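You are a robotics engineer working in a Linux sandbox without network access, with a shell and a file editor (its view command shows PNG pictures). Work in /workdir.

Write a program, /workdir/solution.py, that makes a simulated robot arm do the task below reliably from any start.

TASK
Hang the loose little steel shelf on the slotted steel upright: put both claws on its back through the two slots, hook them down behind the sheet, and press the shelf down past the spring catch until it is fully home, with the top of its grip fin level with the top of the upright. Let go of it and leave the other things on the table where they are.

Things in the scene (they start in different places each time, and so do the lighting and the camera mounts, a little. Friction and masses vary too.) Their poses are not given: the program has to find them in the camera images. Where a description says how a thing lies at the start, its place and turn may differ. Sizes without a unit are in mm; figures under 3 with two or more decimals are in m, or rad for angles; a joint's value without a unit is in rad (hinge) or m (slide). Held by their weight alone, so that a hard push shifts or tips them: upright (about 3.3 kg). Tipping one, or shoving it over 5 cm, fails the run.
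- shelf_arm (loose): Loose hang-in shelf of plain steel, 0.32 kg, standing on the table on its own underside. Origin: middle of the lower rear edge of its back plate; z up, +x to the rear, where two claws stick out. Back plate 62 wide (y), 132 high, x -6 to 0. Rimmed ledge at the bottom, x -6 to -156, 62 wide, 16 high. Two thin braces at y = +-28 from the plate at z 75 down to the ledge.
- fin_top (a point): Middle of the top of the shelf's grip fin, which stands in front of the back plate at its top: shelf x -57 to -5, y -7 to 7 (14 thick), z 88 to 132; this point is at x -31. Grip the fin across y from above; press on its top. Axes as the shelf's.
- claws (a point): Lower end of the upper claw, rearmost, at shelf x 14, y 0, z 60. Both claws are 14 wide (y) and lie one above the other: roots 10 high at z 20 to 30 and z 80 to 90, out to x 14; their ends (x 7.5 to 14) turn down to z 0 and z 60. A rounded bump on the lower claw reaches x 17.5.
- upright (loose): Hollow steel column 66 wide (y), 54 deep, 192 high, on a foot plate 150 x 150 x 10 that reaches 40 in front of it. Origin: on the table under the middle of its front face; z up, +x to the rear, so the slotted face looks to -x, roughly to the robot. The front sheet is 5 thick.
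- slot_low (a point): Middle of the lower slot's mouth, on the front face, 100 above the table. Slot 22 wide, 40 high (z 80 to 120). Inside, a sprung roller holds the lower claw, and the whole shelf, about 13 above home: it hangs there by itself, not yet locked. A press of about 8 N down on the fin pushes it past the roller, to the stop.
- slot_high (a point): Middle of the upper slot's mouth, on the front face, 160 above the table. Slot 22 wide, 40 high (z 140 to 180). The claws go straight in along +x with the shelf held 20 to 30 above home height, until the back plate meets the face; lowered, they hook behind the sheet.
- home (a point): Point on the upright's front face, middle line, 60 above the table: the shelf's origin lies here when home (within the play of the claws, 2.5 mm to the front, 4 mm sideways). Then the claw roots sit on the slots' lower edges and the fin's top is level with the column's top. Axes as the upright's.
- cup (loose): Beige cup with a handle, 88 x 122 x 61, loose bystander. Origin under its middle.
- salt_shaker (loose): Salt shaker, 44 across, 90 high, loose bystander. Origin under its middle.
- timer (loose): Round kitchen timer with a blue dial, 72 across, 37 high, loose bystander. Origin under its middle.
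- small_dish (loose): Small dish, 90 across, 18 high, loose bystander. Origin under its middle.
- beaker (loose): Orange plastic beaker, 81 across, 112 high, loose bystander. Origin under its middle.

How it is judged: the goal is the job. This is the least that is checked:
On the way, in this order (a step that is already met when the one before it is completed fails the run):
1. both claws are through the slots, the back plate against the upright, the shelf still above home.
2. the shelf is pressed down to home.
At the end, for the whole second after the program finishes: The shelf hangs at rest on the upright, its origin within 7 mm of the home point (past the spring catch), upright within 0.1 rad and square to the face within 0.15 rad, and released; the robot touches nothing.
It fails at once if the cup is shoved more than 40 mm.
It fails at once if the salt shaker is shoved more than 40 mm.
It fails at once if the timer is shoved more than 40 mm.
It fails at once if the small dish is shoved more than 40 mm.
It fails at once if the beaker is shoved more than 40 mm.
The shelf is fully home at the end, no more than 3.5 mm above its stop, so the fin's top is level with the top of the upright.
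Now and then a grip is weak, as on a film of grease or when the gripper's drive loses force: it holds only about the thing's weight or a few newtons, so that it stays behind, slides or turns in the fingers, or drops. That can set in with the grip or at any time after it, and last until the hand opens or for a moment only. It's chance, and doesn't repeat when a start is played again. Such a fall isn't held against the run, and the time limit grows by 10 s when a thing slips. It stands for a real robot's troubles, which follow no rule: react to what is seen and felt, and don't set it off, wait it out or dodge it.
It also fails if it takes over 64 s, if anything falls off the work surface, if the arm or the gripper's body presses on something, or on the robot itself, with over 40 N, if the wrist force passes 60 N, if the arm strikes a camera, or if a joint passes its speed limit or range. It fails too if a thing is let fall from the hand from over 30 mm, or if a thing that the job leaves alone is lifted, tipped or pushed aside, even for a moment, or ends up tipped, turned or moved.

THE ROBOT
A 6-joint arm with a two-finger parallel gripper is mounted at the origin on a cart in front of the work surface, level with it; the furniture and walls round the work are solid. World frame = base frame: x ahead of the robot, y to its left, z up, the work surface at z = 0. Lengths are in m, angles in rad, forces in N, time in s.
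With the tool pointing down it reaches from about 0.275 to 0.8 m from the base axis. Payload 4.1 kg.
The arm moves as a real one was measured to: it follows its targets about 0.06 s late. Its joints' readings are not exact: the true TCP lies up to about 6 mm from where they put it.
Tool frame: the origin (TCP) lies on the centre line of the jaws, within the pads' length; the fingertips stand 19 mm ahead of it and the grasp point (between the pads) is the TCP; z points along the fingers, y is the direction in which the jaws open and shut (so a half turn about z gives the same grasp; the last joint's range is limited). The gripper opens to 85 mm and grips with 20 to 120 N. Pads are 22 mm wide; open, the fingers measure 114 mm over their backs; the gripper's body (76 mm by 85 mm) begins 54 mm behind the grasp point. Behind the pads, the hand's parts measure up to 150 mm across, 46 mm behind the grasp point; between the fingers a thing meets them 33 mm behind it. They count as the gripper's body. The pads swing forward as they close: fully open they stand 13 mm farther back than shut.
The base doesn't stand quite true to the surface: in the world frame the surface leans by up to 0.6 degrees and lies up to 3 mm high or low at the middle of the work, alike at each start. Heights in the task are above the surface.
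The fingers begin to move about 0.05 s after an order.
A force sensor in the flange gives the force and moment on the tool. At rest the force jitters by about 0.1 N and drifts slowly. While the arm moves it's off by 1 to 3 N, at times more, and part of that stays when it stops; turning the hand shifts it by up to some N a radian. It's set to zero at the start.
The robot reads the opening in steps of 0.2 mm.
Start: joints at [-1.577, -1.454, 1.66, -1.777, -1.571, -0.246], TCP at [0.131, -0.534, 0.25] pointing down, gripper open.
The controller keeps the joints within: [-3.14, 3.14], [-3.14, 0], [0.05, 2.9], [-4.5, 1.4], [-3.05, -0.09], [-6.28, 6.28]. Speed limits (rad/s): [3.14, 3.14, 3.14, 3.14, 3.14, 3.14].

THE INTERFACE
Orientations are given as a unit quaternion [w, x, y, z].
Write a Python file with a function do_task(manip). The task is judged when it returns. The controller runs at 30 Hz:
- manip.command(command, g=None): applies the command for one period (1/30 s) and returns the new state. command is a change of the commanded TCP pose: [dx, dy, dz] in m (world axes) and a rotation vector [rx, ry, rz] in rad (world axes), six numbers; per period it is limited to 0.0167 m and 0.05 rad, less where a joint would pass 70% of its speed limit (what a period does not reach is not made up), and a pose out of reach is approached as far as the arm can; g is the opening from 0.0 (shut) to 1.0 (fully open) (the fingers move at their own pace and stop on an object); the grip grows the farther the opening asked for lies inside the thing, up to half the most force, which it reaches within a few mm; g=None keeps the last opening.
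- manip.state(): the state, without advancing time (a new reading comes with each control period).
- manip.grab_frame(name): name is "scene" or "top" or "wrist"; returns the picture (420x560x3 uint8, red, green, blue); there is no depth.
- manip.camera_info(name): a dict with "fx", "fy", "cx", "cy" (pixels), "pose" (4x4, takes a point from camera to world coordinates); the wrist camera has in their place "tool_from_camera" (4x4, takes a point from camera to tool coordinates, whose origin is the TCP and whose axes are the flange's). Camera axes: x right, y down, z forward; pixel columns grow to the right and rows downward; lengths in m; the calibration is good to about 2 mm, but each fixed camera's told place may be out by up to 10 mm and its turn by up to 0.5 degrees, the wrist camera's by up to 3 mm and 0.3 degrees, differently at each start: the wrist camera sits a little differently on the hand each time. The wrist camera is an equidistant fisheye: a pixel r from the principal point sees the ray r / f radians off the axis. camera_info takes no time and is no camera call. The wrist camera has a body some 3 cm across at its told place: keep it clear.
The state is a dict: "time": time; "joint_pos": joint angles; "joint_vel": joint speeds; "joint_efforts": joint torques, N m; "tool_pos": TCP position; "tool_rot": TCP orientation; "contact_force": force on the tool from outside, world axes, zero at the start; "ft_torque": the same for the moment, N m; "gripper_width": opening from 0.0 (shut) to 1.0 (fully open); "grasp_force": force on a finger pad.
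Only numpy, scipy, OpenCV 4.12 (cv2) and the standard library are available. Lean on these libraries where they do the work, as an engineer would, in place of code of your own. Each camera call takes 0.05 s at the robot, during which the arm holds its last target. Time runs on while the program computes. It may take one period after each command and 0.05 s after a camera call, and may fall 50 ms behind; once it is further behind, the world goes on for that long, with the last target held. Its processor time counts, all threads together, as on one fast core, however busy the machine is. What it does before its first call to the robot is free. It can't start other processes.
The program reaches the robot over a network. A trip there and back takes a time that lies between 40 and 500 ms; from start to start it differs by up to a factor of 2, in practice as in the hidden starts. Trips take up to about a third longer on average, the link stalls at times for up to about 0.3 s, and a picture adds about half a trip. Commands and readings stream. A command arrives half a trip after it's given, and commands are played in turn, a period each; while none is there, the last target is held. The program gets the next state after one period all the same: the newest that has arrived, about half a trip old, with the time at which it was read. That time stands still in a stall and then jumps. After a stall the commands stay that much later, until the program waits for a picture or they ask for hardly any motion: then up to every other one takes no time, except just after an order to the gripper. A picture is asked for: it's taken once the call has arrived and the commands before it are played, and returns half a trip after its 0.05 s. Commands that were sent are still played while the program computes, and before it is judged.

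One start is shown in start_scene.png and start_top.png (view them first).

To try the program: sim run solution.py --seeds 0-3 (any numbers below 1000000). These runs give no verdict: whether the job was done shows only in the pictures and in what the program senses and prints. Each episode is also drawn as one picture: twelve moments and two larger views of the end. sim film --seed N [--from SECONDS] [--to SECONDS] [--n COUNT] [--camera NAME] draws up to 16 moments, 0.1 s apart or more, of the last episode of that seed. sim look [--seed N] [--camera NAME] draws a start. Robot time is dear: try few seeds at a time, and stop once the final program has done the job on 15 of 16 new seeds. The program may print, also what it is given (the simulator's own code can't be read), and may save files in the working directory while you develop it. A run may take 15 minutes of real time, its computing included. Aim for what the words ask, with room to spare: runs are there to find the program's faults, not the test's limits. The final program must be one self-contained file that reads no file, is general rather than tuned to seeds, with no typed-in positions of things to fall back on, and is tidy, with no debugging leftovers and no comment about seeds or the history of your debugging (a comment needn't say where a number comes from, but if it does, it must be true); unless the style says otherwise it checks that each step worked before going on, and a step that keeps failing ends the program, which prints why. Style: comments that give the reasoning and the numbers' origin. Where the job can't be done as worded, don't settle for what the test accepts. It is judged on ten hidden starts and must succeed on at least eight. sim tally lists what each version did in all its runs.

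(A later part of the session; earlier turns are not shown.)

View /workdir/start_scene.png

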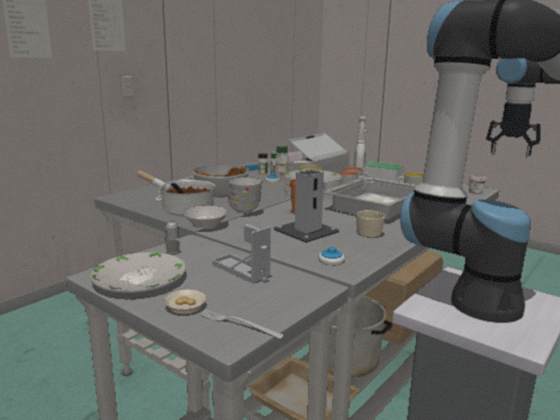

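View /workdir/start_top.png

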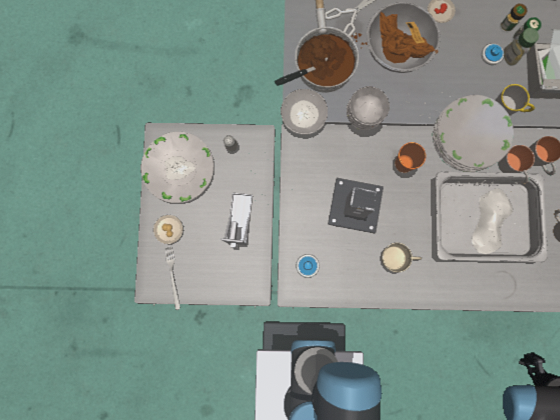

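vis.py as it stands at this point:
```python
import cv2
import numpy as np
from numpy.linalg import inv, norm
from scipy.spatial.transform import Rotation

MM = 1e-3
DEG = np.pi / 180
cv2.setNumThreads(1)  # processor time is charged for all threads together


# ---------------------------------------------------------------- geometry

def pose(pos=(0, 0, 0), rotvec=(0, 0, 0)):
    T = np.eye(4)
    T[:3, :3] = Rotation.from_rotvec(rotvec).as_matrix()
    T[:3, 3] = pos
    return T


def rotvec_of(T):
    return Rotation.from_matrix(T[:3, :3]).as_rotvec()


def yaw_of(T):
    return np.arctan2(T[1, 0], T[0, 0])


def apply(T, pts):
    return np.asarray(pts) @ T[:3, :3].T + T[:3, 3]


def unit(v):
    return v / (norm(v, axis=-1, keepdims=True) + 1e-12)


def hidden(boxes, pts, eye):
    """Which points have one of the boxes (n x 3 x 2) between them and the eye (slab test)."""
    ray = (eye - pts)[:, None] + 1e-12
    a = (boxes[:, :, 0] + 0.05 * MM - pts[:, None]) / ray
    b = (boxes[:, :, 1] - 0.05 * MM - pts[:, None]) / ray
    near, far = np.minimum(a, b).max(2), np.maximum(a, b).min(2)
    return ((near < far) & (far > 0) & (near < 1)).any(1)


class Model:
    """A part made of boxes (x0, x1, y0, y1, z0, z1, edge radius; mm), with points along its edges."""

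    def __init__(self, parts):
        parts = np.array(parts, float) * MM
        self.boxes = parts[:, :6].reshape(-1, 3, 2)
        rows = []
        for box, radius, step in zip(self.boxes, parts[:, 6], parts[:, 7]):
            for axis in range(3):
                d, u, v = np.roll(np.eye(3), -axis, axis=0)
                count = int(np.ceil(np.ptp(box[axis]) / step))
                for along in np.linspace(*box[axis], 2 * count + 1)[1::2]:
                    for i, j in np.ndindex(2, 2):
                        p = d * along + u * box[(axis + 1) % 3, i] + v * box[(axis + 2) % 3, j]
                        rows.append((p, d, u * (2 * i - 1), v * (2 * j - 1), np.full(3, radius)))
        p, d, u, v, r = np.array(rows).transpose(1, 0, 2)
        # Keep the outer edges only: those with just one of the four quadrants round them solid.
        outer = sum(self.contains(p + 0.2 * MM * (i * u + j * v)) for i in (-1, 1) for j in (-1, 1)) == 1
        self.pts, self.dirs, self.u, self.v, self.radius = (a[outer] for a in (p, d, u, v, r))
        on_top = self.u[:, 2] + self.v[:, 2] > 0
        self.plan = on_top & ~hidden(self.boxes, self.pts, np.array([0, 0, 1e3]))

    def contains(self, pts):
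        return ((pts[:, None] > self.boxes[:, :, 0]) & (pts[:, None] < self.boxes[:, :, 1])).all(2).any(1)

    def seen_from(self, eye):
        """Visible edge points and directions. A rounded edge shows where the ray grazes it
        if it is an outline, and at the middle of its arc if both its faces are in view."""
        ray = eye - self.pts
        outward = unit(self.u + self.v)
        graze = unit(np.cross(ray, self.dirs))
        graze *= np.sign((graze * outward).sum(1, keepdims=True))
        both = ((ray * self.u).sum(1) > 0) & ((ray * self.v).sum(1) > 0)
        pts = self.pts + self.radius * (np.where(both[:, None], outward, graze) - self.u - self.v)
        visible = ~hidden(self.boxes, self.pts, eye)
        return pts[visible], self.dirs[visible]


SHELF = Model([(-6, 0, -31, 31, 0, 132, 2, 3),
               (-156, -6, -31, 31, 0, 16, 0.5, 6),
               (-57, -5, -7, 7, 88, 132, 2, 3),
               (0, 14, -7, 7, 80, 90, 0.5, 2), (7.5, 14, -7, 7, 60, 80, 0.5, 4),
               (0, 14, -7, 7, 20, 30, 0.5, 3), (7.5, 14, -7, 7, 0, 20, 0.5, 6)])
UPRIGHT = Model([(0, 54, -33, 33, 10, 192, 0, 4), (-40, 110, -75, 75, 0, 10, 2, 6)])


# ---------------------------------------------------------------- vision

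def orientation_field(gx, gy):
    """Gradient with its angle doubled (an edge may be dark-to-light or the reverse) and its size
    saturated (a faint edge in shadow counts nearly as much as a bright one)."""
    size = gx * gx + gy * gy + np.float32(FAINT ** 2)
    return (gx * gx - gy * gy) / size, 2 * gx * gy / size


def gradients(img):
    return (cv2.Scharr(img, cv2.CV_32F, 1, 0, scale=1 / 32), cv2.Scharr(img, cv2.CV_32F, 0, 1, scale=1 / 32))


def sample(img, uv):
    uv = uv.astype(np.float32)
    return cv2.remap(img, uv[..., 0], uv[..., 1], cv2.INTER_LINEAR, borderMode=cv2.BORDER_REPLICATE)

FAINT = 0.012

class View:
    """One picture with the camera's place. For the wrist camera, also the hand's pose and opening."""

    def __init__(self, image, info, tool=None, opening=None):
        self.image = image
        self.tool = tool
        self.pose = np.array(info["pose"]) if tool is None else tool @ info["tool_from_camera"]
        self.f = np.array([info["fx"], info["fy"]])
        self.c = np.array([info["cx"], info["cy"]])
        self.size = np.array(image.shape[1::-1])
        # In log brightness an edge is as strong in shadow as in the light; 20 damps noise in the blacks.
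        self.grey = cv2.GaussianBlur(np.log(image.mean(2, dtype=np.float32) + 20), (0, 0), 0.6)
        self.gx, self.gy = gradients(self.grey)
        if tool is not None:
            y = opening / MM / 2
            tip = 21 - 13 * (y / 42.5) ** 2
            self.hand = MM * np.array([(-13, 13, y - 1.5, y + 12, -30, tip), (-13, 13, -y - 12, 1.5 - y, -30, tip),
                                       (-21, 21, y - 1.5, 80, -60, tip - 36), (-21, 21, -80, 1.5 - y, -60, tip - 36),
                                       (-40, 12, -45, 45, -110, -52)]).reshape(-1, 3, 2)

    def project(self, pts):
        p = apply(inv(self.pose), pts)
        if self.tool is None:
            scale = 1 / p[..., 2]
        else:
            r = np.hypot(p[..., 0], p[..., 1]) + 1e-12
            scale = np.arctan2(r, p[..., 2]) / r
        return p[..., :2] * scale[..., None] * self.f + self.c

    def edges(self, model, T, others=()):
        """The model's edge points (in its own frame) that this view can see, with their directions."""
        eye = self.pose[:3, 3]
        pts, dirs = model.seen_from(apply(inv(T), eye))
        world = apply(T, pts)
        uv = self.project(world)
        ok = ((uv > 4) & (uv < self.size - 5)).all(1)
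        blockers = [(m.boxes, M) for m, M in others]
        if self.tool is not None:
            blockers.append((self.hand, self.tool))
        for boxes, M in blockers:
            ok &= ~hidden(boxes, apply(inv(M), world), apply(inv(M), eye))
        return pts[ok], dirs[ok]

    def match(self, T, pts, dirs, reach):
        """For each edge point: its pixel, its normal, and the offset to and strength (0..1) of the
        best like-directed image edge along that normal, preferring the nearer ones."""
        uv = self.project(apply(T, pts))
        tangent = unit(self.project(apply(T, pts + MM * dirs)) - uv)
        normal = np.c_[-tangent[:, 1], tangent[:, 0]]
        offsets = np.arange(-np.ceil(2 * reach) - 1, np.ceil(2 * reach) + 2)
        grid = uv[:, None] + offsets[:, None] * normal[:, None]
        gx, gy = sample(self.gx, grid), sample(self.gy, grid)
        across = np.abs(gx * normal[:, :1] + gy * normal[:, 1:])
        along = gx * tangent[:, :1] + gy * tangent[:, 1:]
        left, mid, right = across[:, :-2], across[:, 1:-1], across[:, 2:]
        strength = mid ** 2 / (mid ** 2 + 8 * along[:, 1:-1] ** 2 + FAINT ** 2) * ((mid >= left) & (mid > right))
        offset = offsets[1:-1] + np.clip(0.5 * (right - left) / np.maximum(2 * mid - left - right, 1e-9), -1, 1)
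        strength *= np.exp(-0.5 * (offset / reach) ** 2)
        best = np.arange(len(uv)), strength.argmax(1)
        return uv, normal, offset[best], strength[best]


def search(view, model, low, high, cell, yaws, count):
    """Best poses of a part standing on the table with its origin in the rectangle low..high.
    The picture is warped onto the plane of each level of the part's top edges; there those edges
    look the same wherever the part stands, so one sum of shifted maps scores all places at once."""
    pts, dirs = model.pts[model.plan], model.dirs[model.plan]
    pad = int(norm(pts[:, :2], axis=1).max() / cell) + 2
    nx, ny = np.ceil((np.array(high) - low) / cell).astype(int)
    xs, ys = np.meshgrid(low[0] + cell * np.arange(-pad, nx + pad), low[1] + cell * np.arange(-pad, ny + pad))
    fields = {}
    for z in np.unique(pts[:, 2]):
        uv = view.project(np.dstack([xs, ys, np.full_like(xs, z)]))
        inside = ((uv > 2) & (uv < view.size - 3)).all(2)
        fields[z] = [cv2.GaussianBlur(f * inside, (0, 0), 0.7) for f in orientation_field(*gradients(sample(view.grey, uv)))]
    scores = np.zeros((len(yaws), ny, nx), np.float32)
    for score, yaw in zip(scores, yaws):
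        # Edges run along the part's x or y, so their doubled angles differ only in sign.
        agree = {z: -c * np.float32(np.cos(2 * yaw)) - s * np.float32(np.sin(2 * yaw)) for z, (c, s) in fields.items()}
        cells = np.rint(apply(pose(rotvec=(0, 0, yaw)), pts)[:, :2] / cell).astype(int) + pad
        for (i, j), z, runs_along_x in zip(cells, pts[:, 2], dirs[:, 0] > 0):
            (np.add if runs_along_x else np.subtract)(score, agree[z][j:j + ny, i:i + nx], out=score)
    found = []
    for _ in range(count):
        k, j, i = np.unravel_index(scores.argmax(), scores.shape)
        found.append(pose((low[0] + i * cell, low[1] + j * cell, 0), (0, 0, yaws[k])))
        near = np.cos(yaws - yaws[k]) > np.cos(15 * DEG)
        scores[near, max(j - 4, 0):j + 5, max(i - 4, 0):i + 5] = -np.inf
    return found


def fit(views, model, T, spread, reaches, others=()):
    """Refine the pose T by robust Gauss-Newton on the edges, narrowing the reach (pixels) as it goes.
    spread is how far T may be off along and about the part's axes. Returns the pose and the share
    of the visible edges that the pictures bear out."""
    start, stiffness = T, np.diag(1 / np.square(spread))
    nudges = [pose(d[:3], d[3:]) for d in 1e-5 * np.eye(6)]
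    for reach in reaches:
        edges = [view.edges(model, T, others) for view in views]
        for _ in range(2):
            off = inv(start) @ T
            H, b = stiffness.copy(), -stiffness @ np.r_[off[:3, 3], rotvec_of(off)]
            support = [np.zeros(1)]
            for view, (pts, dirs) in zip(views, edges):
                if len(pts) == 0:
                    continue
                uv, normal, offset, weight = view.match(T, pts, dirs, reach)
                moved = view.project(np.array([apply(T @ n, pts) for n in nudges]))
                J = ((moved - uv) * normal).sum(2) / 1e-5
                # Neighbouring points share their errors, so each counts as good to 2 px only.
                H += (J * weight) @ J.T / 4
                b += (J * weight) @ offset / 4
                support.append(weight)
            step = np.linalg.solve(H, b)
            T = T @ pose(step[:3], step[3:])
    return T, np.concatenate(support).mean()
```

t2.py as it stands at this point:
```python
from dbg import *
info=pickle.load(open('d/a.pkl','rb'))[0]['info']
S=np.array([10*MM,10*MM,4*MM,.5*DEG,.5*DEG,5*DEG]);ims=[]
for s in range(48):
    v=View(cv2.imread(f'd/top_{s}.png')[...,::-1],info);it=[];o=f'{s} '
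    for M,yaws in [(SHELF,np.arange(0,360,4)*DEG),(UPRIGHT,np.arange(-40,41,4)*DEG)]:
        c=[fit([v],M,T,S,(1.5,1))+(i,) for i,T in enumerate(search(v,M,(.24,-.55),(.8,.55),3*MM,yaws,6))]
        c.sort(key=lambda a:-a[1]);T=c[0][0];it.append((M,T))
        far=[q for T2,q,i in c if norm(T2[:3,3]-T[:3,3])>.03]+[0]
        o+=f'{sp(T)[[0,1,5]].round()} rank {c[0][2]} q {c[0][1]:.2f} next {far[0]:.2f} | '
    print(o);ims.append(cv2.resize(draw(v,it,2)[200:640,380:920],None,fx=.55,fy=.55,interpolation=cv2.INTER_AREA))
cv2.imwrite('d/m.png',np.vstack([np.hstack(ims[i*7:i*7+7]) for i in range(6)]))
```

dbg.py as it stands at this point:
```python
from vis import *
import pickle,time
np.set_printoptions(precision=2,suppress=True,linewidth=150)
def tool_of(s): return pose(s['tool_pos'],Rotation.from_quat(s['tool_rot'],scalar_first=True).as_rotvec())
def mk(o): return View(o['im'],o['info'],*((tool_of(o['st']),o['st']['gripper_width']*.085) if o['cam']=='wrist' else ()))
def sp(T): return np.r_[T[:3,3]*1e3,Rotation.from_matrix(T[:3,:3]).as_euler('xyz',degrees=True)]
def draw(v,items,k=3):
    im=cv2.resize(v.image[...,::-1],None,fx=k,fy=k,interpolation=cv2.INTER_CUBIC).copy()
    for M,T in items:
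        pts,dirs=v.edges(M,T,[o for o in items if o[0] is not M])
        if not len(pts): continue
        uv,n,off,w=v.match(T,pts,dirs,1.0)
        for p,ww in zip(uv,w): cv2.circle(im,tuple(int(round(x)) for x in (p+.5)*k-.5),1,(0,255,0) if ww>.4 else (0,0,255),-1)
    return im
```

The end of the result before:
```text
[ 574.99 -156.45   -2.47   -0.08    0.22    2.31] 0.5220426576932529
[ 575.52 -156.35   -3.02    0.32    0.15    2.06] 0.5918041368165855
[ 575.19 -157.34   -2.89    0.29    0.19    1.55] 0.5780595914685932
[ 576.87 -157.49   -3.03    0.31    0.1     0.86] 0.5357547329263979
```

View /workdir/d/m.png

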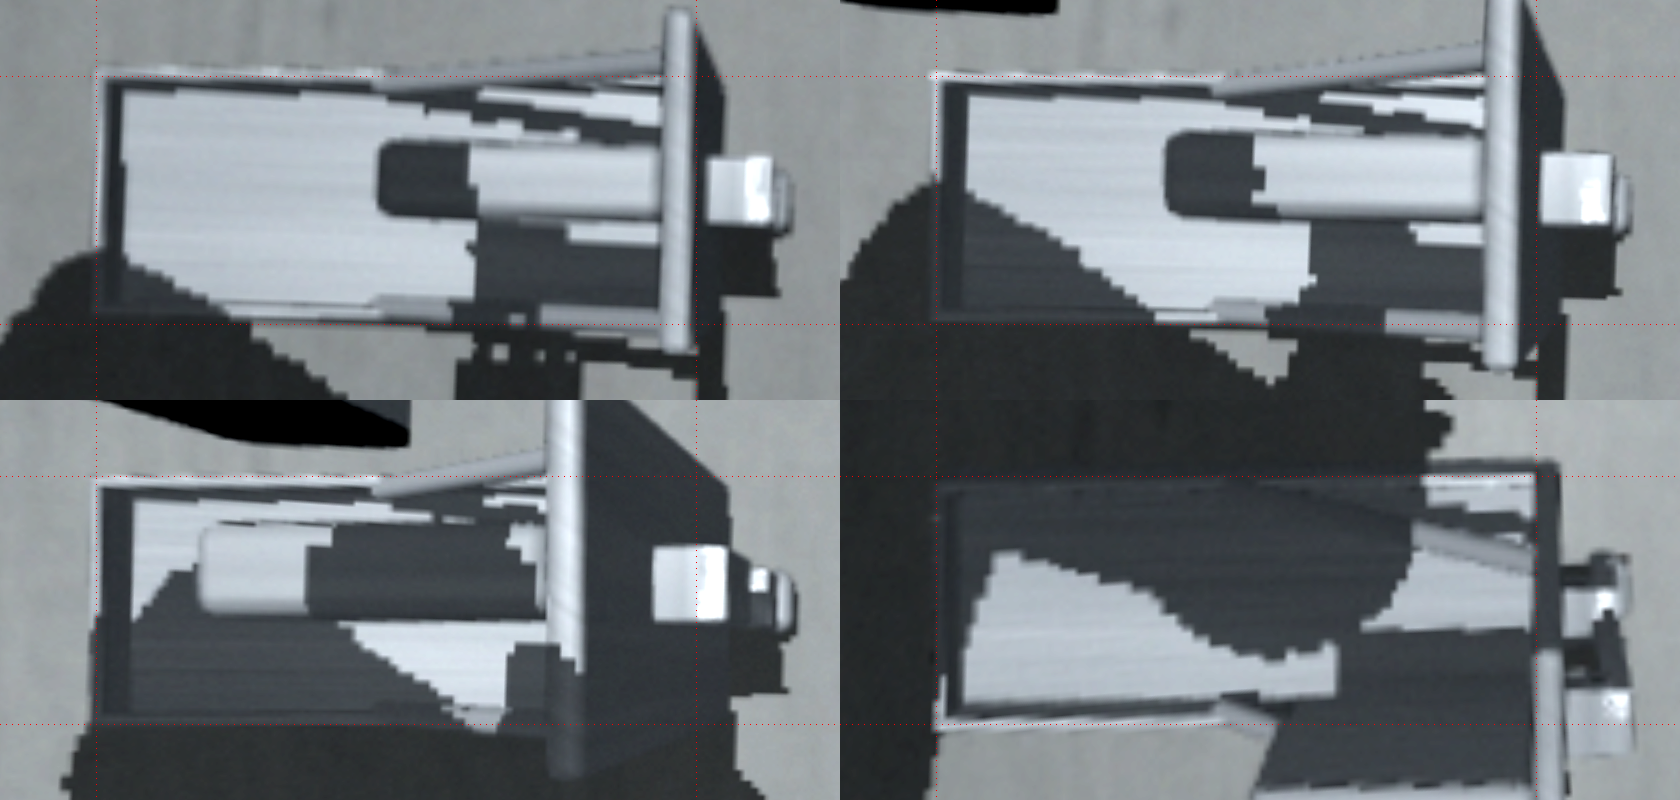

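```bash
cd /workdir; cat > solution.py <<'E'
"""Hang the steel shelf on the slotted upright and press it home.

Both parts are found by matching their edges, as the task describes them, to the pictures: roughly
in the top camera, finely in the wrist camera. The shelf is held with the wrist camera above its
claws, so one picture shows both it and the upright; the errors of the camera's mount and of the
arm's readings then drop out of their relative pose. Every move into contact is guarded by force.
"""
from collections import deque

import cv2
import numpy as np
from numpy.linalg import inv, norm
from scipy.spatial.transform import Rotation

cv2.setNumThreads(1)  # processor time is charged for all threads together

MM = 1e-3
DEG = np.pi / 180
PERIOD = 1 / 30
X, Y, Z = np.eye(3)


class Failed(Exception):
    """A step did not work; the text says why."""


# ------------------------------------------------------------------ geometry

def pose(pos=(0, 0, 0), rotvec=(0, 0, 0)):
    T = np.eye(4)
    T[:3, :3] = Rotation.from_rotvec(rotvec).as_matrix()
    T[:3, 3] = pos
    return T


def at(x, y, z):
    """A shift given in mm, as the task gives its sizes."""
    return pose(np.array([x, y, z]) * MM)


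def rotvec_of(T):
    return Rotation.from_matrix(T[:3, :3]).as_rotvec()


def yaw_of(T):
    return np.arctan2(T[1, 0], T[0, 0])


def levelled(T):
    return pose(T[:3, 3], yaw_of(T) * Z)


def wrap(angle):
    return (angle + np.pi) % (2 * np.pi) - np.pi


def apply(T, pts):
    return np.asarray(pts) @ T[:3, :3].T + T[:3, 3]


def unit(v):
    return v / (norm(v, axis=-1, keepdims=True) + 1e-12)


def hidden(boxes, pts, eye):
    """Which points have one of the boxes (n x 3 x 2) between them and the eye (slab test)."""
    ray = (eye - pts)[:, None] + 1e-12
    a = (boxes[:, :, 0] + 0.05 * MM - pts[:, None]) / ray
    b = (boxes[:, :, 1] - 0.05 * MM - pts[:, None]) / ray
    near, far = np.minimum(a, b).max(2), np.maximum(a, b).min(2)
    return ((near < far) & (far > 0) & (near < 1)).any(1)


class Model:
    """A part made of boxes, with points along its edges.
    A box is (x0, x1, y0, y1, z0, z1, radius of its edges, spacing of the points), in mm."""

    def __init__(self, parts):
        parts = np.array(parts, float) * MM
        self.boxes = parts[:, :6].reshape(-1, 3, 2)
        rows = []
        for box, radius, spacing in zip(self.boxes, parts[:, 6], parts[:, 7]):
            for axis in range(3):
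                d, u, v = np.roll(np.eye(3), -axis, axis=0)
                length = np.ptp(box[axis])
                count = int(np.ceil(length / spacing))
                for along in np.linspace(*box[axis], 2 * count + 1)[1::2]:
                    for i, j in np.ndindex(2, 2):
                        p = d * along + u * box[(axis + 1) % 3, i] + v * box[(axis + 2) % 3, j]
                        rows.append((p, d * length / count, u * (2 * i - 1), v * (2 * j - 1), [radius] * 3))
        p, step, u, v, radius = np.array(rows).transpose(1, 0, 2)
        # Of the four quadrants round an edge, one is solid at an outer edge and three at an inner
        # one; with two, the boxes merely meet in a flat face.
        solid = sum(self.contains(p + 0.2 * MM * (i * u + j * v)) for i in (-1, 1) for j in (-1, 1))
        radius[solid == 3] = 0
        keep = solid % 2 == 1
        self.pts, self.steps, self.u, self.v, self.radius = (a[keep] for a in (p, step, u, v, radius))
        on_top = (self.u[:, 2] + self.v[:, 2] > 0) & (solid[keep] == 1)
        self.plan = on_top & ~hidden(self.boxes, self.pts, 1e3 * Z)

    def contains(self, pts):
        return ((pts[:, None] > self.boxes[:, :, 0]) & (pts[:, None] < self.boxes[:, :, 1])).all(2).any(1)

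    def seen_from(self, eye):
        """The visible edge points and their steps along the edge. A rounded edge shows where the
        ray grazes it if it is an outline, and mid-arc if both of its faces are in view."""
        ray = eye - self.pts
        outward = unit(self.u + self.v)
        graze = unit(np.cross(ray, self.steps))
        graze *= np.sign((graze * outward).sum(1, keepdims=True))
        both = ((ray * self.u).sum(1) > 0) & ((ray * self.v).sum(1) > 0)
        pts = self.pts + self.radius * (np.where(both[:, None], outward, graze) - self.u - self.v)
        visible = ~hidden(self.boxes, self.pts, eye)
        return pts[visible], self.steps[visible]


# Sizes are the task's; edge radii and the ledge's floor and rim are estimated from wrist pictures.
SHELF = Model([(-6, 0, -31, 31, 0, 132, 2, 3),                                      # back plate
               (-57, -5, -7, 7, 88, 132, 2, 3),                                     # fin
               (-156, -6, -31, 31, 0, 6, 0.5, 6), (-156, -154, -29, 29, 6, 16, 0, 6),  # ledge, front rim
               (-156, -6, -31, -29, 6, 16, 0, 6), (-156, -6, 29, 31, 6, 16, 0, 6),  # side rims
               (0, 14, -7, 7, 80, 90, 0.5, 2), (7.5, 14, -7, 7, 60, 80, 0.5, 4),    # upper claw
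               (0, 14, -7, 7, 20, 30, 0.5, 3), (7.5, 14, -7, 7, 0, 20, 0.5, 6)])    # lower claw
UPRIGHT = Model([(0, 54, -33, 33, 10, 192, 0, 3), (-40, 110, -75, 75, 0, 10, 2, 6)])


# ------------------------------------------------------------------ vision

FAINT = 0.012  # gradient of log brightness per pixel at which an edge counts half: about 1 grey level


def gradients(img):
    return cv2.Scharr(img, cv2.CV_32F, 1, 0, scale=1 / 32), cv2.Scharr(img, cv2.CV_32F, 0, 1, scale=1 / 32)


def sample(img, uv):
    return cv2.remap(img, uv.astype(np.float32), None, cv2.INTER_LINEAR, borderMode=cv2.BORDER_REPLICATE)


def hand_boxes(opening):
    """What the hand hides from the wrist camera, in the tool frame: pads, finger links and palm."""
    y = opening / MM / 2
    tip = 21 - 13 * (y / 42.5) ** 2  # the pads stand 13 mm farther back when fully open
    return MM * np.array([(-13, 13, y - 1.5, y + 12, -30, tip), (-13, 13, -y - 12, 1.5 - y, -30, tip),
                          (-21, 21, y - 1.5, 80, -60, tip - 36), (-21, 21, -80, 1.5 - y, -60, tip - 36),
                          (-40, 12, -45, 45, -110, -52)]).reshape(-1, 3, 2)


class View:
    """One picture and its camera. For the wrist camera, also the hand's pose and opening."""

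    def __init__(self, image, info, tool=None, opening=None):
        self.tool = tool
        self.pose = np.array(info["pose"]) if tool is None else tool @ info["tool_from_camera"]
        self.blockers = [] if tool is None else [(hand_boxes(opening), tool)]
        self.f = np.array([info["fx"], info["fy"]])
        self.c = np.array([info["cx"], info["cy"]])
        self.size = np.array(image.shape[1::-1])
        # In log brightness an edge is as strong in shadow as in the light; 20 damps noise in the blacks.
        self.grey = cv2.GaussianBlur(np.log(image.mean(2, dtype=np.float32) + 20), (0, 0), 0.6)
        self.gx, self.gy = gradients(self.grey)

    def project(self, pts):
        p = apply(inv(self.pose), pts)
        if self.tool is None:
            scale = 1 / p[..., 2]
        else:  # equidistant fisheye
            r = np.hypot(p[..., 0], p[..., 1]) + 1e-12
            scale = np.arctan2(r, p[..., 2]) / r
        return p[..., :2] * scale[..., None] * self.f + self.c

    def inside(self, uv):
        return ((uv > 4) & (uv < self.size - 5)).all(-1)

    def edges(self, model, T, others=()):
        """The model's edge points that neither it, the hand nor the other parts hide."""
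        eye = self.pose[:3, 3]
        pts, steps = model.seen_from(apply(inv(T), eye))
        world = apply(T, pts)
        ok = self.inside(self.project(world))
        for boxes, frame in self.blockers + [(other.boxes, frame) for other, frame in others]:
            ok &= ~hidden(boxes, apply(inv(frame), world), apply(inv(frame), eye))
        return pts[ok], steps[ok]

    def match(self, T, pts, steps, reach):
        """For each edge point: its pixel and normal, the offset to the best like-directed picture
        edge along that normal (nearer is better), that edge's strength (0..1), and the point's
        weight, which is small where foreshortening crowds the points closer than 3 pixels."""
        uv = self.project(apply(T, pts))
        stride = self.project(apply(T, pts + steps)) - uv
        tangent = unit(stride)
        normal = np.c_[-tangent[:, 1], tangent[:, 0]]
        offsets = np.arange(-np.ceil(2 * reach) - 1, np.ceil(2 * reach) + 2)
        grid = uv[:, None] + offsets[:, None] * normal[:, None]
        gx, gy = sample(self.gx, grid), sample(self.gy, grid)
        across = np.abs(gx * normal[:, :1] + gy * normal[:, 1:])
        along = (gx * tangent[:, :1] + gy * tangent[:, 1:])[:, 1:-1]
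        left, mid, right = across[:, :-2], across[:, 1:-1], across[:, 2:]
        # The factor 8 halves the strength of an edge that is 20 degrees askew.
        strength = mid ** 2 / (mid ** 2 + 8 * along ** 2 + FAINT ** 2) * ((mid >= left) & (mid > right))
        offset = offsets[1:-1] + np.clip((right - left) / 2 / np.maximum(2 * mid - left - right, 1e-9), -1, 1)
        strength *= np.exp(-0.5 * (offset / reach) ** 2)
        best = np.arange(len(uv)), strength.argmax(1)
        return uv, normal, offset[best], strength[best], np.minimum(norm(stride, axis=1) / 3, 1)


def search(view, model, centre, half, cell, yaws, count):
    """The best poses of a level part whose origin lies within half (x, y) of centre, best first.
    The picture is warped onto the plane of each level of the part's top edges. There those edges
    look the same wherever the part stands, so one sum of shifted maps scores all places at once."""
    pts, steps = model.pts[model.plan], model.steps[model.plan]
    pad = int(norm(pts[:, :2], axis=1).max() / cell) + 2
    low = centre[:2] - half
    nx, ny = np.ceil(2 * np.array(half) / cell).astype(int)
    xs, ys = np.meshgrid(low[0] + cell * np.arange(-pad, nx + pad), low[1] + cell * np.arange(-pad, ny + pad))
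    fields = {}
    for z in np.unique(pts[:, 2]):
        uv = view.project(np.dstack([xs, ys, np.full_like(xs, centre[2] + z)]))
        gx, gy = gradients(sample(view.grey, uv))
        # The gradient's angle is doubled (light-to-dark equals dark-to-light) and its size saturated.
        scale = view.inside(uv) / (gx * gx + gy * gy + np.float32(FAINT ** 2))
        fields[z] = [cv2.GaussianBlur(f * scale, (0, 0), 0.7) for f in (gx * gx - gy * gy, 2 * gx * gy)]
    scores = np.zeros((len(yaws), ny, nx), np.float32)
    for score, yaw in zip(scores, yaws):
        # All edges run along the part's x or y, so their doubled angles differ only in sign.
        agree = {z: cv2.addWeighted(c, -np.cos(2 * yaw), s, -np.sin(2 * yaw), 0) for z, (c, s) in fields.items()}
        cells = np.rint(apply(pose(rotvec=yaw * Z), pts)[:, :2] / cell).astype(int) + pad
        for (i, j), z, runs_along_x in zip(cells, pts[:, 2], steps[:, 0] > 0):
            (np.add if runs_along_x else np.subtract)(score, agree[z][j:j + ny, i:i + nx], out=score)
    found = []
    for _ in range(count):
        k, j, i = np.unravel_index(scores.argmax(), scores.shape)
        found.append(pose((low[0] + i * cell, low[1] + j * cell, centre[2]), yaws[k] * Z))
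        alike = np.cos(yaws - yaws[k]) > np.cos(15 * DEG)
        scores[alike, max(j - 5, 0):j + 6, max(i - 5, 0):i + 6] = -np.inf
    return found


def fit(views, model, T, spread, reaches=(4, 2.5, 1.5, 1), others=()):
    """Refine the pose T by robust Gauss-Newton on the edges, narrowing the reach (pixels) as it
    goes. spread is how far T may be off along (mm) and about (degrees) the part's axes.
    Returns the pose and its support: the share of the visible edges that the pictures bear out."""
    start = T
    prior = np.diag((np.array(spread) * np.repeat([MM, DEG], 3)) ** -2.0)
    nudge = 1e-5
    nudges = [pose(d[:3], d[3:]) for d in nudge * np.eye(6)]
    for reach in reaches:
        edges = [view.edges(model, T, others) for view in views]
        for _ in range(2):
            off = inv(start) @ T
            H, b = prior.copy(), -prior @ np.r_[off[:3, 3], rotvec_of(off)]
            borne, total = 0, 0
            for view, (pts, steps) in zip(views, edges):
                if len(pts) == 0:
                    continue
                uv, normal, offset, strength, weight = view.match(T, pts, steps, reach)
                moved = view.project(np.array([apply(T @ n, pts) for n in nudges]))
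                J = ((moved - uv) * normal).sum(2) / nudge
                # Neighbouring points share their errors, so each counts as good to 2 pixels only.
                weighted = J * strength * weight / 2 ** 2
                H += weighted @ J.T
                b += weighted @ offset
                borne += strength @ weight
                total += weight.sum()
            step = np.linalg.solve(H, b)
            T = T @ pose(step[:3], step[3:])
    return T, borne / max(total, 40)  # a handful of visible points proves nothing


def best_fit(views, model, starts, spread, others=()):
    return max((fit(views, model, T, spread, others=others) for T in starts), key=lambda result: result[1])


# ------------------------------------------------------------------ the arm

DOWN = pose(rotvec=np.pi * X)  # the tool pointing down, its camera towards +x
STROKE = 85 * MM


class Arm:
    """Keeps the commanded pose, since commands are changes and the readings arrive late."""

    def __init__(self, manip):
        self.manip = manip
        self.state = manip.state()
        self.target = self.tool
        self.forces = deque([self.state["contact_force"]], maxlen=4)

    @property
    def tool(self):
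        return pose(self.state["tool_pos"], Rotation.from_quat(self.state["tool_rot"], scalar_first=True).as_rotvec())

    @property
    def opening(self):
        return self.state["gripper_width"] * STROKE

    @property
    def force(self):
        return np.mean(self.forces, axis=0)

    def step(self, T, opening=None):
        change = np.r_[T[:3, 3] - self.target[:3, 3], rotvec_of(T @ inv(self.target))]
        self.state = self.manip.command(change, None if opening is None else opening / STROKE)
        self.forces.append(np.array(self.state["contact_force"]))
        self.target = T

    def hold(self, seconds):
        for _ in range(round(seconds / PERIOD)):
            self.step(self.target)

    def settle(self):
        """Wait until the readings have caught up with the commands and show the arm at rest."""
        still = 0
        for _ in range(45):  # 1.5 s covers the slowest trip and a stall
            self.step(self.target)
            there = norm(self.state["tool_pos"] - self.target[:3, 3]) < 0.5 * MM
            still = still + 1 if there and np.abs(self.state["joint_vel"]).max() < 0.02 else 0
            if still >= self.forces.maxlen:
                return

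    def path(self, goal, start=None, long_way=False):
        """The pose as a function of the share of the way to goal, and the way's length and turn.
        It is an arc round the base, as a straight line could cut inside the arm's least reach."""
        start = self.target if start is None else start
        a, b = (np.array([np.hypot(*T[:2, 3]), np.arctan2(T[1, 3], T[0, 3]), T[2, 3]]) for T in (start, goal))
        # The last joint stands at (base angle - yaw); keep it well inside its +-2 pi.
        joint = self.state["joint_pos"][5] + wrap(a[1] - yaw_of(start) - self.state["joint_pos"][5])
        turn = wrap(yaw_of(goal) - yaw_of(start))
        if long_way or abs(joint + b[1] - a[1] - turn) > 5.3:
            turn -= np.copysign(2 * np.pi, turn)
        tilt = rotvec_of(inv(pose(rotvec=turn * Z) @ start) @ goal)

        def along(share):
            r, angle, z = a + share * (b - a)
            T = pose(rotvec=share * turn * Z) @ start @ pose(rotvec=share * tilt)
            T[:3, 3] = r * np.cos(angle), r * np.sin(angle), z
            return T

        return along, norm((b - a) * [1, max(a[0], b[0]), 1]), abs(turn) + norm(tilt)

    def move(self, goal, speed=0.35, opening=None, watch=None, long_way=False):
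        """Move through free space, easing in and out; speed is the peak. The turn is held to
        1.1 rad/s so that the controller cuts no command short. watch() may raise to stop."""
        along, length, turn = self.path(goal, long_way=long_way)
        seconds = max(np.pi / 2 * length / speed, np.pi / 2 * turn / 1.1, 2 * np.sqrt(length), 0.2)
        for phase in np.linspace(0, np.pi, int(np.ceil(seconds / PERIOD)) + 1)[1:]:
            self.step(along((1 - np.cos(phase)) / 2), opening)
            if watch:
                watch()

    def rise_to(self, z, **options):
        self.move(pose(max(z - self.target[2, 3], 0) * Z) @ self.target, **options)

    def push(self, direction, distance, limit, lead):
        """Go straight until the resisting force passes limit or distance is covered; returns the
        way gone and whether it met that force. The target runs at most lead(way gone) ahead of the
        last reading, which bounds the overshoot however late the readings are."""
        self.settle()
        start, origin, rest = self.target, self.state["tool_pos"], self.force
        sent = gone = 0
        for _ in range(round(12 / PERIOD)):
            sent = min(max(sent, min(sent + 25 * MM * PERIOD, gone + lead(gone))), distance)
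            self.step(pose(sent * direction) @ start)
            gone = (self.state["tool_pos"] - origin) @ direction
            if min((rest - f) @ direction for f in list(self.forces)[-2:]) > limit:
                self.step(pose(gone * direction) @ start)
                return gone, True
            if gone > distance - 0.4 * MM:
                return gone, False
        raise Failed("the arm made no headway")

    def set_opening(self, opening):
        """Order an opening and wait until the fingers have reached it or stopped on something."""
        self.step(self.target, opening)
        before, widths = self.opening, deque(maxlen=5)
        for _ in range(75):
            self.step(self.target)
            widths.append((self.state["time"], self.opening))
            stopped = widths[-1][0] - widths[0][0] > 0.1 and abs(widths[-1][1] - widths[0][1]) < 0.3 * MM
            if abs(self.opening - opening) < 1.5 * MM or (stopped and abs(self.opening - before) > 2 * MM):
                return

    def look(self, name="wrist"):
        info = self.manip.camera_info(name)
        if name != "wrist":
            return View(self.manip.grab_frame(name), info)
        self.hold(0.2)  # the arm is 0.06 s late and rings briefly
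        image = self.manip.grab_frame(name)
        self.state = self.manip.state()
        return View(image, info, self.tool, self.opening)


# ------------------------------------------------------------------ the job

GRIP = at(-36, 0, 112) @ DOWN
AJAR = 50 * MM
CARRY_HEIGHT = 125
HOME, ENTRY = 60, 85
TRUSTED = 0.35
ON_TABLE = (10, 10, 4, 0.7, 0.7, 5)
IN_HAND = (10, 2, 8, 0.7, 6, 0.7)


def show(T):
    return np.r_[T[:3, 3] / MM, rotvec_of(T) / DEG].round(1)


class Job:
    def __init__(self, manip):
        self.arm = Arm(manip)
        self.upright = None
        self.held = None

    def say(self, text):
        print(f"{self.arm.state['time']:5.1f} s  {text}")

    def run(self):
        arm = self.arm
        top = arm.look("top")
        area = np.array([0.53, 0, 0]), (0.29, 0.55), 3 * MM
        self.upright, q = best_fit([top], UPRIGHT, search(top, UPRIGHT, *area, np.arange(-40, 41, 4) * DEG, 2), ON_TABLE)
        self.upright = levelled(self.upright); self.upright[2, 3] = 0
        guess = search(top, SHELF, *area, np.arange(0, 360, 4) * DEG, 3)[0]
        self.say(f"top {show(self.upright)} {q:.2f} {show(guess)}")
        arm.move(guess @ at(-20, 0, 150) @ GRIP, opening=AJAR)
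        v1 = arm.look()
        shelf, q = best_fit([v1], SHELF, search(v1, SHELF, guess[:3, 3], (0.04, 0.04), 2 * MM, yaw_of(guess) + np.arange(-12, 13, 3) * DEG, 3), ON_TABLE)
        self.say(f"v1 {show(shelf)} {q:.2f}")
        arm.move(levelled(shelf) @ at(0, 0, 55) @ GRIP)
        v2 = arm.look()
        shelf, q = fit([v2], SHELF, shelf, ON_TABLE)
        self.say(f"v2 {show(shelf)} {q:.2f}")
        shelf, q = fit([v1, v2], SHELF, shelf, ON_TABLE)
        self.say(f"v12 {show(shelf)} {q:.2f}")
        arm.move(shelf @ GRIP)
        arm.set_opening(0)
        self.say(f"grip {arm.opening / MM} {arm.state['grasp_force']} {arm.force}")
        self.held = inv(GRIP)
        def hand():
            v = arm.look()
            T, q = fit([v], SHELF, v.tool @ self.held, IN_HAND)
            self.held = inv(v.tool) @ T
            self.say(f"held {show(GRIP @ self.held)} {q:.2f} {arm.force} {arm.state['ft_torque']}")
            return v, T
        hand()
        arm.rise_to(shelf[2, 3] + GRIP[2, 3] + CARRY_HEIGHT * MM)
        hand()
        arm.move(self.upright @ at(-65, 0, CARRY_HEIGHT) @ GRIP, speed=0.25)
        v, T = hand()
        self.upright, q = best_fit([v], UPRIGHT, search(v, UPRIGHT, self.upright[:3, 3], (0.035, 0.035), 2 * MM, yaw_of(self.upright) + np.arange(-6, 7, 2) * DEG, 3), ON_TABLE, [(SHELF, T)])
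        self.say(f"up {show(self.upright)} {q:.2f}")
        arm.move(self.upright @ at(-26, 0, ENTRY) @ inv(self.held))
        def both():
            v, T = hand()
            self.upright, q = fit([v], UPRIGHT, self.upright, (5, 5, 3, 0.7, 0.7, 2), others=[(SHELF, T)])
            self.say(f"up {show(self.upright)} {q:.2f} rel {show(inv(self.upright) @ T)}")
        both()
        arm.move(self.upright @ at(-21, 0, ENTRY) @ inv(self.held))
        r = arm.push(self.upright[:3, 0], 25 * MM, 4, lambda gone: 3 * MM if gone < 17 * MM else 1.2 * MM)
        self.say(f"in {r}")
        both()
        r = arm.push(-self.upright[:3, 2], 15 * MM, 5, lambda gone: 2 * MM)
        self.say(f"down {r}")
        both()
        arm.set_opening(35 * MM)
        arm.rise_to(arm.target[2, 3] + 0.05)
        arm.set_opening(0)
        def hanging(T):
            v = arm.look()
            T, q = fit([v], SHELF, T, (3, 3, 8, 1, 2, 2), others=[(UPRIGHT, self.upright)])
            self.upright, q2 = fit([v], UPRIGHT, self.upright, (5, 5, 3, 0.7, 0.7, 2), others=[(SHELF, T)])
            self.say(f"up {show(self.upright)} {q:.2f} {q2:.2f} rel {show(inv(self.upright) @ T)}")
            return T
        T = hanging(self.upright @ at(-1, 0, 73))
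        rel = inv(self.upright) @ T
        arm.move(self.upright @ at(-22, rel[1, 3] / MM, 73 + 132 + 19 + 5) @ DOWN)
        r = arm.push(-self.upright[:3, 2], 24 * MM, 18, lambda gone: 2 * MM if gone < 14 * MM else 0.8 * MM)
        self.say(f"press {r}")
        arm.rise_to(arm.target[2, 3] + 0.015)
        hanging(self.upright @ at(-1, 0, 60))


def do_task(manip):
    Job(manip).run()
E
cat > hook.py <<'E'

# ---- development logging
import pickle as _pk, os as _os, time as _tm
_do = do_task
class _M:
    def __init__(s,m): s.m=m; s.log=[]; s.pics=[]
    def command(s,c,g=None):
        st=s.m.command(c,g); s.log.append((np.array(c),g,st)); return st
    def state(s): return s.m.state()
    def camera_info(s,n): return s.m.camera_info(n)
    def grab_frame(s,n):
        im=s.m.grab_frame(n); s.pics.append(dict(cam=n,im=im,info=s.m.camera_info(n),st=s.m.state(),fits=[])); return im
def do_task(manip):
    m=_M(manip); np.set_printoptions(precision=2,suppress=True,linewidth=200)
    key='%08x'%(int(abs(manip.camera_info('top')['pose'][0,3])*1e9)%2**32)
    print('key',key)
    try: _do(m)
    finally: _pk.dump((m.log,m.pics),open(f'd/run_{key}.pkl','wb'))
E
cat > go.sh <<'E'
cat solution.py hook.py $2 > dev.py; sim run dev.py --seeds $1
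E
sed -i 's/from vis import/from solution import/' dbg.py
sed -i 's/def mk(o): return View(\(.*\))$/def mk(o):\n    v=View(\1); v.image=o["im"]; return v/; s/uv,n,off,w=/uv,n,off,w,_=/' dbg.py
cat > t2.py <<'E'
from dbg import *
info=pickle.load(open('d/a.pkl','rb'))[0]['info']
for s in range(48):
    v=View(cv2.imread(f'd/top_{s}.png')[...,::-1],info);t=time.process_time()
    c=search(v,SHELF,np.array([.53,0,0]),(.29,.55),3*MM,np.arange(0,360,4)*DEG,4)
    print(s,round(time.process_time()-t,2),*[f'{sp(T)[[0,1,5]].round()} {fit([v],SHELF,T,ON_TABLE,(1.5,1))[1]:.2f}' for T in c])
E
python3 t2.py; bash go.sh 0
```

```text
0 0.4 [ 579. -163.   -4.] 0.54 [255. -79. -92.] 0.45 [255.  50.  92.] 0.42 [255.  68.  92.] 0.43
1 0.36 [ 363. -262.  176.] 0.57 [240.  74.  92.] 0.48 [ 360. -280. -176.] 0.53 [243.   5. -88.] 0.46
2 0.36 [ 522. -226.  -16.] 0.44 [240.  59.  84.] 0.36 [282. -85. -92.] 0.35 [681. -31.  84.] 0.43
3 0.36 [ 480. -127.  108.] 0.50 [240.  62.  88.] 0.48 [726. 104.   0.] 0.48 [240. -34. -88.] 0.48
4 0.37 [ 513. -217.   -8.] 0.53 [ 816. -190.   92.] 0.32 [ 507. -235.  -12.] 0.44 [ 369. -196.  172.] 0.37
5 0.38 [ 594. -205.    0.] 0.60 [ 594. -187.    4.] 0.51 [ 429. -205.  180.] 0.47 [ 456. -205.  180.] 0.40
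6 0.37 [459. 194. -96.] 0.51 [273. -67. -92.] 0.42 [279. 116.  88.] 0.43 [240.  77.  88.] 0.36
7 0.38 [531. 254.  12.] 0.57 [243. -55. -88.] 0.48 [240. 137.  88.] 0.47 [240.  89.  92.] 0.48
8 0.38 [534. 302.  28.] 0.57 [600. -52.  80.] 0.43 [264. -73. -92.] 0.35 [543. 284.  20.] 0.47
9 0.37 [267. -88. -92.] 0.52 [462. 155.   0.] 0.46 [270.  80.  92.] 0.52 [459. 191.  16.] 0.39
10 0.36 [ 375. -364.  -92.] 0.57 [ 390. -244.   84.] 0.40 [ 393. -361.  -84.] 0.43 [ 369. -244.   92.] 0.44
11 0.37 [450. 308.  20.] 0.54 [441. 326.  28.] 0.47 [ 663. -529.  -80.] 0.31 [ 663. -514.   84.] 0.29
12 0.37 [ 579. -160.  -16.] 0.50 [ 810. -334.  -92.] 0.31 [ 576. -178.  -24.] 0.43 [ 816. -196.   88.] 0.27
13 0.37 [243.  50.  92.] 0.56 [ 537. -169.  -20.] 0.52 [249. -91. -88.] 0.54 [243.  80.  92.] 0.47
14 0.37 [456. 185.   8.] 0.51 [ 819. -202.   92.] 0.30 [ 819. -220.   96.] 0.27 [ 561.  -34. -168.] 0.41
15 0.36 [495. 290. -20.] 0.57 [495. 308. -16.] 0.43 [780. -37.  76.] 0.44 [267. -91. -92.] 0.43
16 0.36 [ 552.  158. -124.] 0.57 [276. -85. -92.] 0.47 [276.  89.  92.] 0.47 [ 534.  167. -132.] 0.50
17 0.37 [618. 188.   0.] 0.58 [285. -82. -88.] 0.46 [615. 170.  -8.] 0.44 [243.  62.  88.] 0.48
18 0.39 [270. -91. -92.] 0.39 [267.  95.  92.] 0.40 [267. 137.  92.] 0.41 [543. 179. -96.] 0.43
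19 0.42 [ 480. -244.  -80.] 0.46 [267. -82. -92.] 0.38 [ 543.  107. -176.] 0.48 [684. 110.   0.] 0.49
20 0.39 [483. 326. 116.] 0.54 [555. 194. -60.] 0.46 [465. 317. 128.] 0.45 [504. 335. 108.] 0.41
21 0.39 [525. 263.  -8.] 0.52 [516. 284.  -4.] 0.36 [375. 290. 168.] 0.44 [ 648. -334.    0.] 0.31
22 0.36 [ 426. -109.  108.] 0.57 [552.  11. 100.] 0.46 [252. -76. -88.] 0.42 [ 807. -205.   88.] 0.30
23 0.36 [ 468. -373.  176.] 0.43 [ 633. -379.    0.] 0.47 [ 654. -385.   -4.] 0.45 [ 615. -382.   -4.] 0.41
24 0.36 [ 480. -280.  -36.] 0.62 [240.  59.  88.] 0.57 [240. -82. -88.] 0.55 [240.  89.  88.] 0.53
25 0.37 [489. 257. -20.] 0.53 [ 645. -523.  -92.] 0.45 [492. 275. -12.] 0.47 [471. 257. -20.] 0.47
26 0.37 [474. 266. -16.] 0.56 [480. 284. -12.] 0.50 [354. 302. 164.] 0.47 [ 819. -196.   92.] 0.28
27 0.37 [ 492. -154.  -12.] 0.49 [240.  92.  84.] 0.44 [ 336. -127.  176.] 0.43 [ 474. -142.   -8.] 0.38
28 0.36 [ 561. -142.   92.] 0.55 [ 579. -145.   80.] 0.42 [ 543. -142.  100.] 0.44 [273. -67. -88.] 0.38
29 0.35 [ 501. -160.   68.] 0.52 [ 477. -154.   80.] 0.32 [540.  71.  96.] 0.44 [ 810. -343.  -88.] 0.32
30 0.35 [ 543. -340.  180.] 0.43 [ 678. -340.    0.] 0.45 [ 660. -340.    0.] 0.47 [ 600. -340.    0.] 0.46
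31 0.35 [ 576. -130.   32.] 0.49 [ 588. -151.   24.] 0.47 [270. -61. -92.] 0.50 [270. 167.  92.] 0.42
32 0.35 [429. 362.  84.] 0.51 [ 819. -187.   92.] 0.30 [ 438. -298.  180.] 0.24 [261.  89.  92.] 0.40
33 0.35 [ 528. -352.  180.] 0.44 [ 504. -253.    4.] 0.49 [ 663. -352.    0.] 0.44 [ 579. -352.    0.] 0.45
34 0.33 [462. 362.  44.] 0.54 [240.  62.  92.] 0.46 [588.  41. 100.] 0.45 [240. -55. -92.] 0.42
35 0.33 [ 417. -160.  168.] 0.52 [564. -37. -88.] 0.35 [ 666. -484.   88.] 0.27 [ 681. -517.  -80.] 0.26
36 0.34 [ 489. -124.   40.] 0.53 [252. -94. -92.] 0.57 [ 504. -142.   32.] 0.49 [252.  77.  92.] 0.56
37 0.35 [ 405. -199.  172.] 0.52 [ 405. -217.  176.] 0.46 [540.  38.  96.] 0.48 [ 567. -226.    0.] 0.42
38 0.33 [546. 209.   0.] 0.61 [543. 185.  -8.] 0.47 [249. -88. -92.] 0.45 [387. 212. 180.] 0.52
39 0.34 [ 462. -244.  -40.] 0.55 [ 357. -160.  144.] 0.48 [240.  53.  92.] 0.33 [ 339. -148.  144.] 0.46
40 0.34 [447. 356. 108.] 0.59 [465. 356.  96.] 0.41 [429. 353. 112.] 0.51 [492. 224. -72.] 0.43
41 0.35 [534. 239.   4.] 0.55 [ 804. -202.   88.] 0.29 [537. 221.  -4.] 0.47 [813. -79. -80.] 0.30
42 0.34 [534. 338.  16.] 0.59 [528. 356.  24.] 0.46 [246. -67. -92.] 0.38 [ 375.  290. -164.] 0.50
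43 0.35 [ 456. -295.  -44.] 0.57 [ 363. -205.  132.] 0.41 [ 474. -283.  -36.] 0.48 [288. -79. -92.] 0.46
44 0.33 [ 483. -250.  -76.] 0.48 [ 693. -532.  -88.] 0.50 [ 444. -508.   88.] 0.50 [ 693. -550.  -88.] 0.47
45 0.33 [576. 260. -24.] 0.57 [438. 323. 156.] 0.47 [573. 281. -12.] 0.39 [ 666. -526.  -88.] 0.45
46 0.33 [ 534. -229.   12.] 0.47 [ 381. -256. -172.] 0.44 [ 405. -256. -168.] 0.38 [ 639.  -46. -176.] 0.44
47 0.34 [ 552. -217.   -4.] 0.61 [ 387. -220.  180.] 0.46 [ 543. -235.  -12.] 0.48 [ 405. -220.  180.] 0.42
seed 0: stopped at 28.16 s: the program stopped with an error, or used up its computing time (28.16 s, 0.57 s of it while the program computed)
  peaks (forces smoothed over 0.04 s; joint_speed as a share of its limit): {'wrist_N': 9.34, 'joint_speed': 0.21}
  printed:
    Traceback (most recent call last):
      File "/workdir/dev.py", line 501, in do_task
        try: _do(m)
             ~~~^^^
      File "/workdir/dev.py", line 484, in do_task
        Job(manip).run()
        ~~~~~~~~~~~~~~^^
      File "/workdir/dev.py", line 477, in run
        r = arm.push(-self.upright[:3, 2], 24 * MM, 18, lambda gone: 2 * MM if gone < 14 * MM else 0.8 * MM)
      File "/workdir/dev.py", line 370, in push
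        raise Failed("the arm made no headway")
    program.Failed: the arm made no headway
    key 179643cd
      0.0 s  top [638.5 -15.2   0.    0.    0.   -6.2] 0.75 [ 579. -163.    0.    0.    0.   -4.]
      3.6 s  v1 [ 575.1 -157.    -2.3   -0.2    0.3    2.1] 0.60
      4.7 s  v2 [ 575.4 -157.6   -2.6    0.3    0.4    1.6] 0.61
      4.7 s  v12 [ 575.2 -157.7   -3.1    0.2    0.4    1.6] 0.57
      5.8 s  grip 13.303395784543326 63.04223656654358 [-7.29 -3.93 -0.09]
      6.2 s  held [ 0.4 -0.9  1.6  0.2 -0.  -0. ] 0.66 [-7.31 -3.95 -0.02] [-0.3   0.21  0.07]
      7.3 s  held [ 0.4 -0.7  1.6  0.3  0.  -0.1] 0.67 [-7.39 -3.92 -2.77] [-0.13  0.24  0.06]
      8.7 s  held [ 0.4 -0.6  1.9  0.4  0.   0. ] 0.61 [-7.13 -2.53 -3.48] [-0.1   0.23  0.04]
      8.7 s  up [631.2  -9.4  -0.2   0.3   0.3  -4.6] 0.78
      9.6 s  held [ 0.6 -0.7  1.3  0.3 -0.2 -0.1] 0.62 [-6.34 -3.09 -4.35] [-0.11  0.23  0.03]
      9.6 s  up [631.9 -10.    0.2   0.3   0.2  -4.7] 0.75 rel [-26.5   0.4  83.7  -0.    0.   -0.1]
     11.7 s  in (np.float64(0.021119751539664475), True)
     12.1 s  held [-1.2 -0.3  2.2  0.5  0.8  0. ] 0.34 [-8.09 -3.1  -3.52] [-0.11  0.21  0.05]
     12.1 s  up [631.8  -9.9  -0.1   0.5   0.3  -4.7] 0.73 rel [-2.2  0.6 85.8 -0.   0.8  0.1]
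     13.6 s  down (np.float64(0.013171786271814093), True)
     14.0 s  held [-3.9  0.1  2.3  0.7  2.  -0.1] 0.32 [-14.31  -2.51   2.79] [0.1  2.22 0.05]
     14.0 s  up [631.8 -10.4   0.1   0.3   0.4  -4.6] 0.70 rel [-5.3  1.3 72.8  0.3  2.  -0.1]
     15.6 s  up [631.7 -10.2  -0.    0.4   0.3  -4.7] 0.52 0.70 rel [-1.4  0.8 71.2 -0.  -1.1  0.2]
seed 0 drawn, picture: /workdir/pics/film_3_0.png
1 run
```

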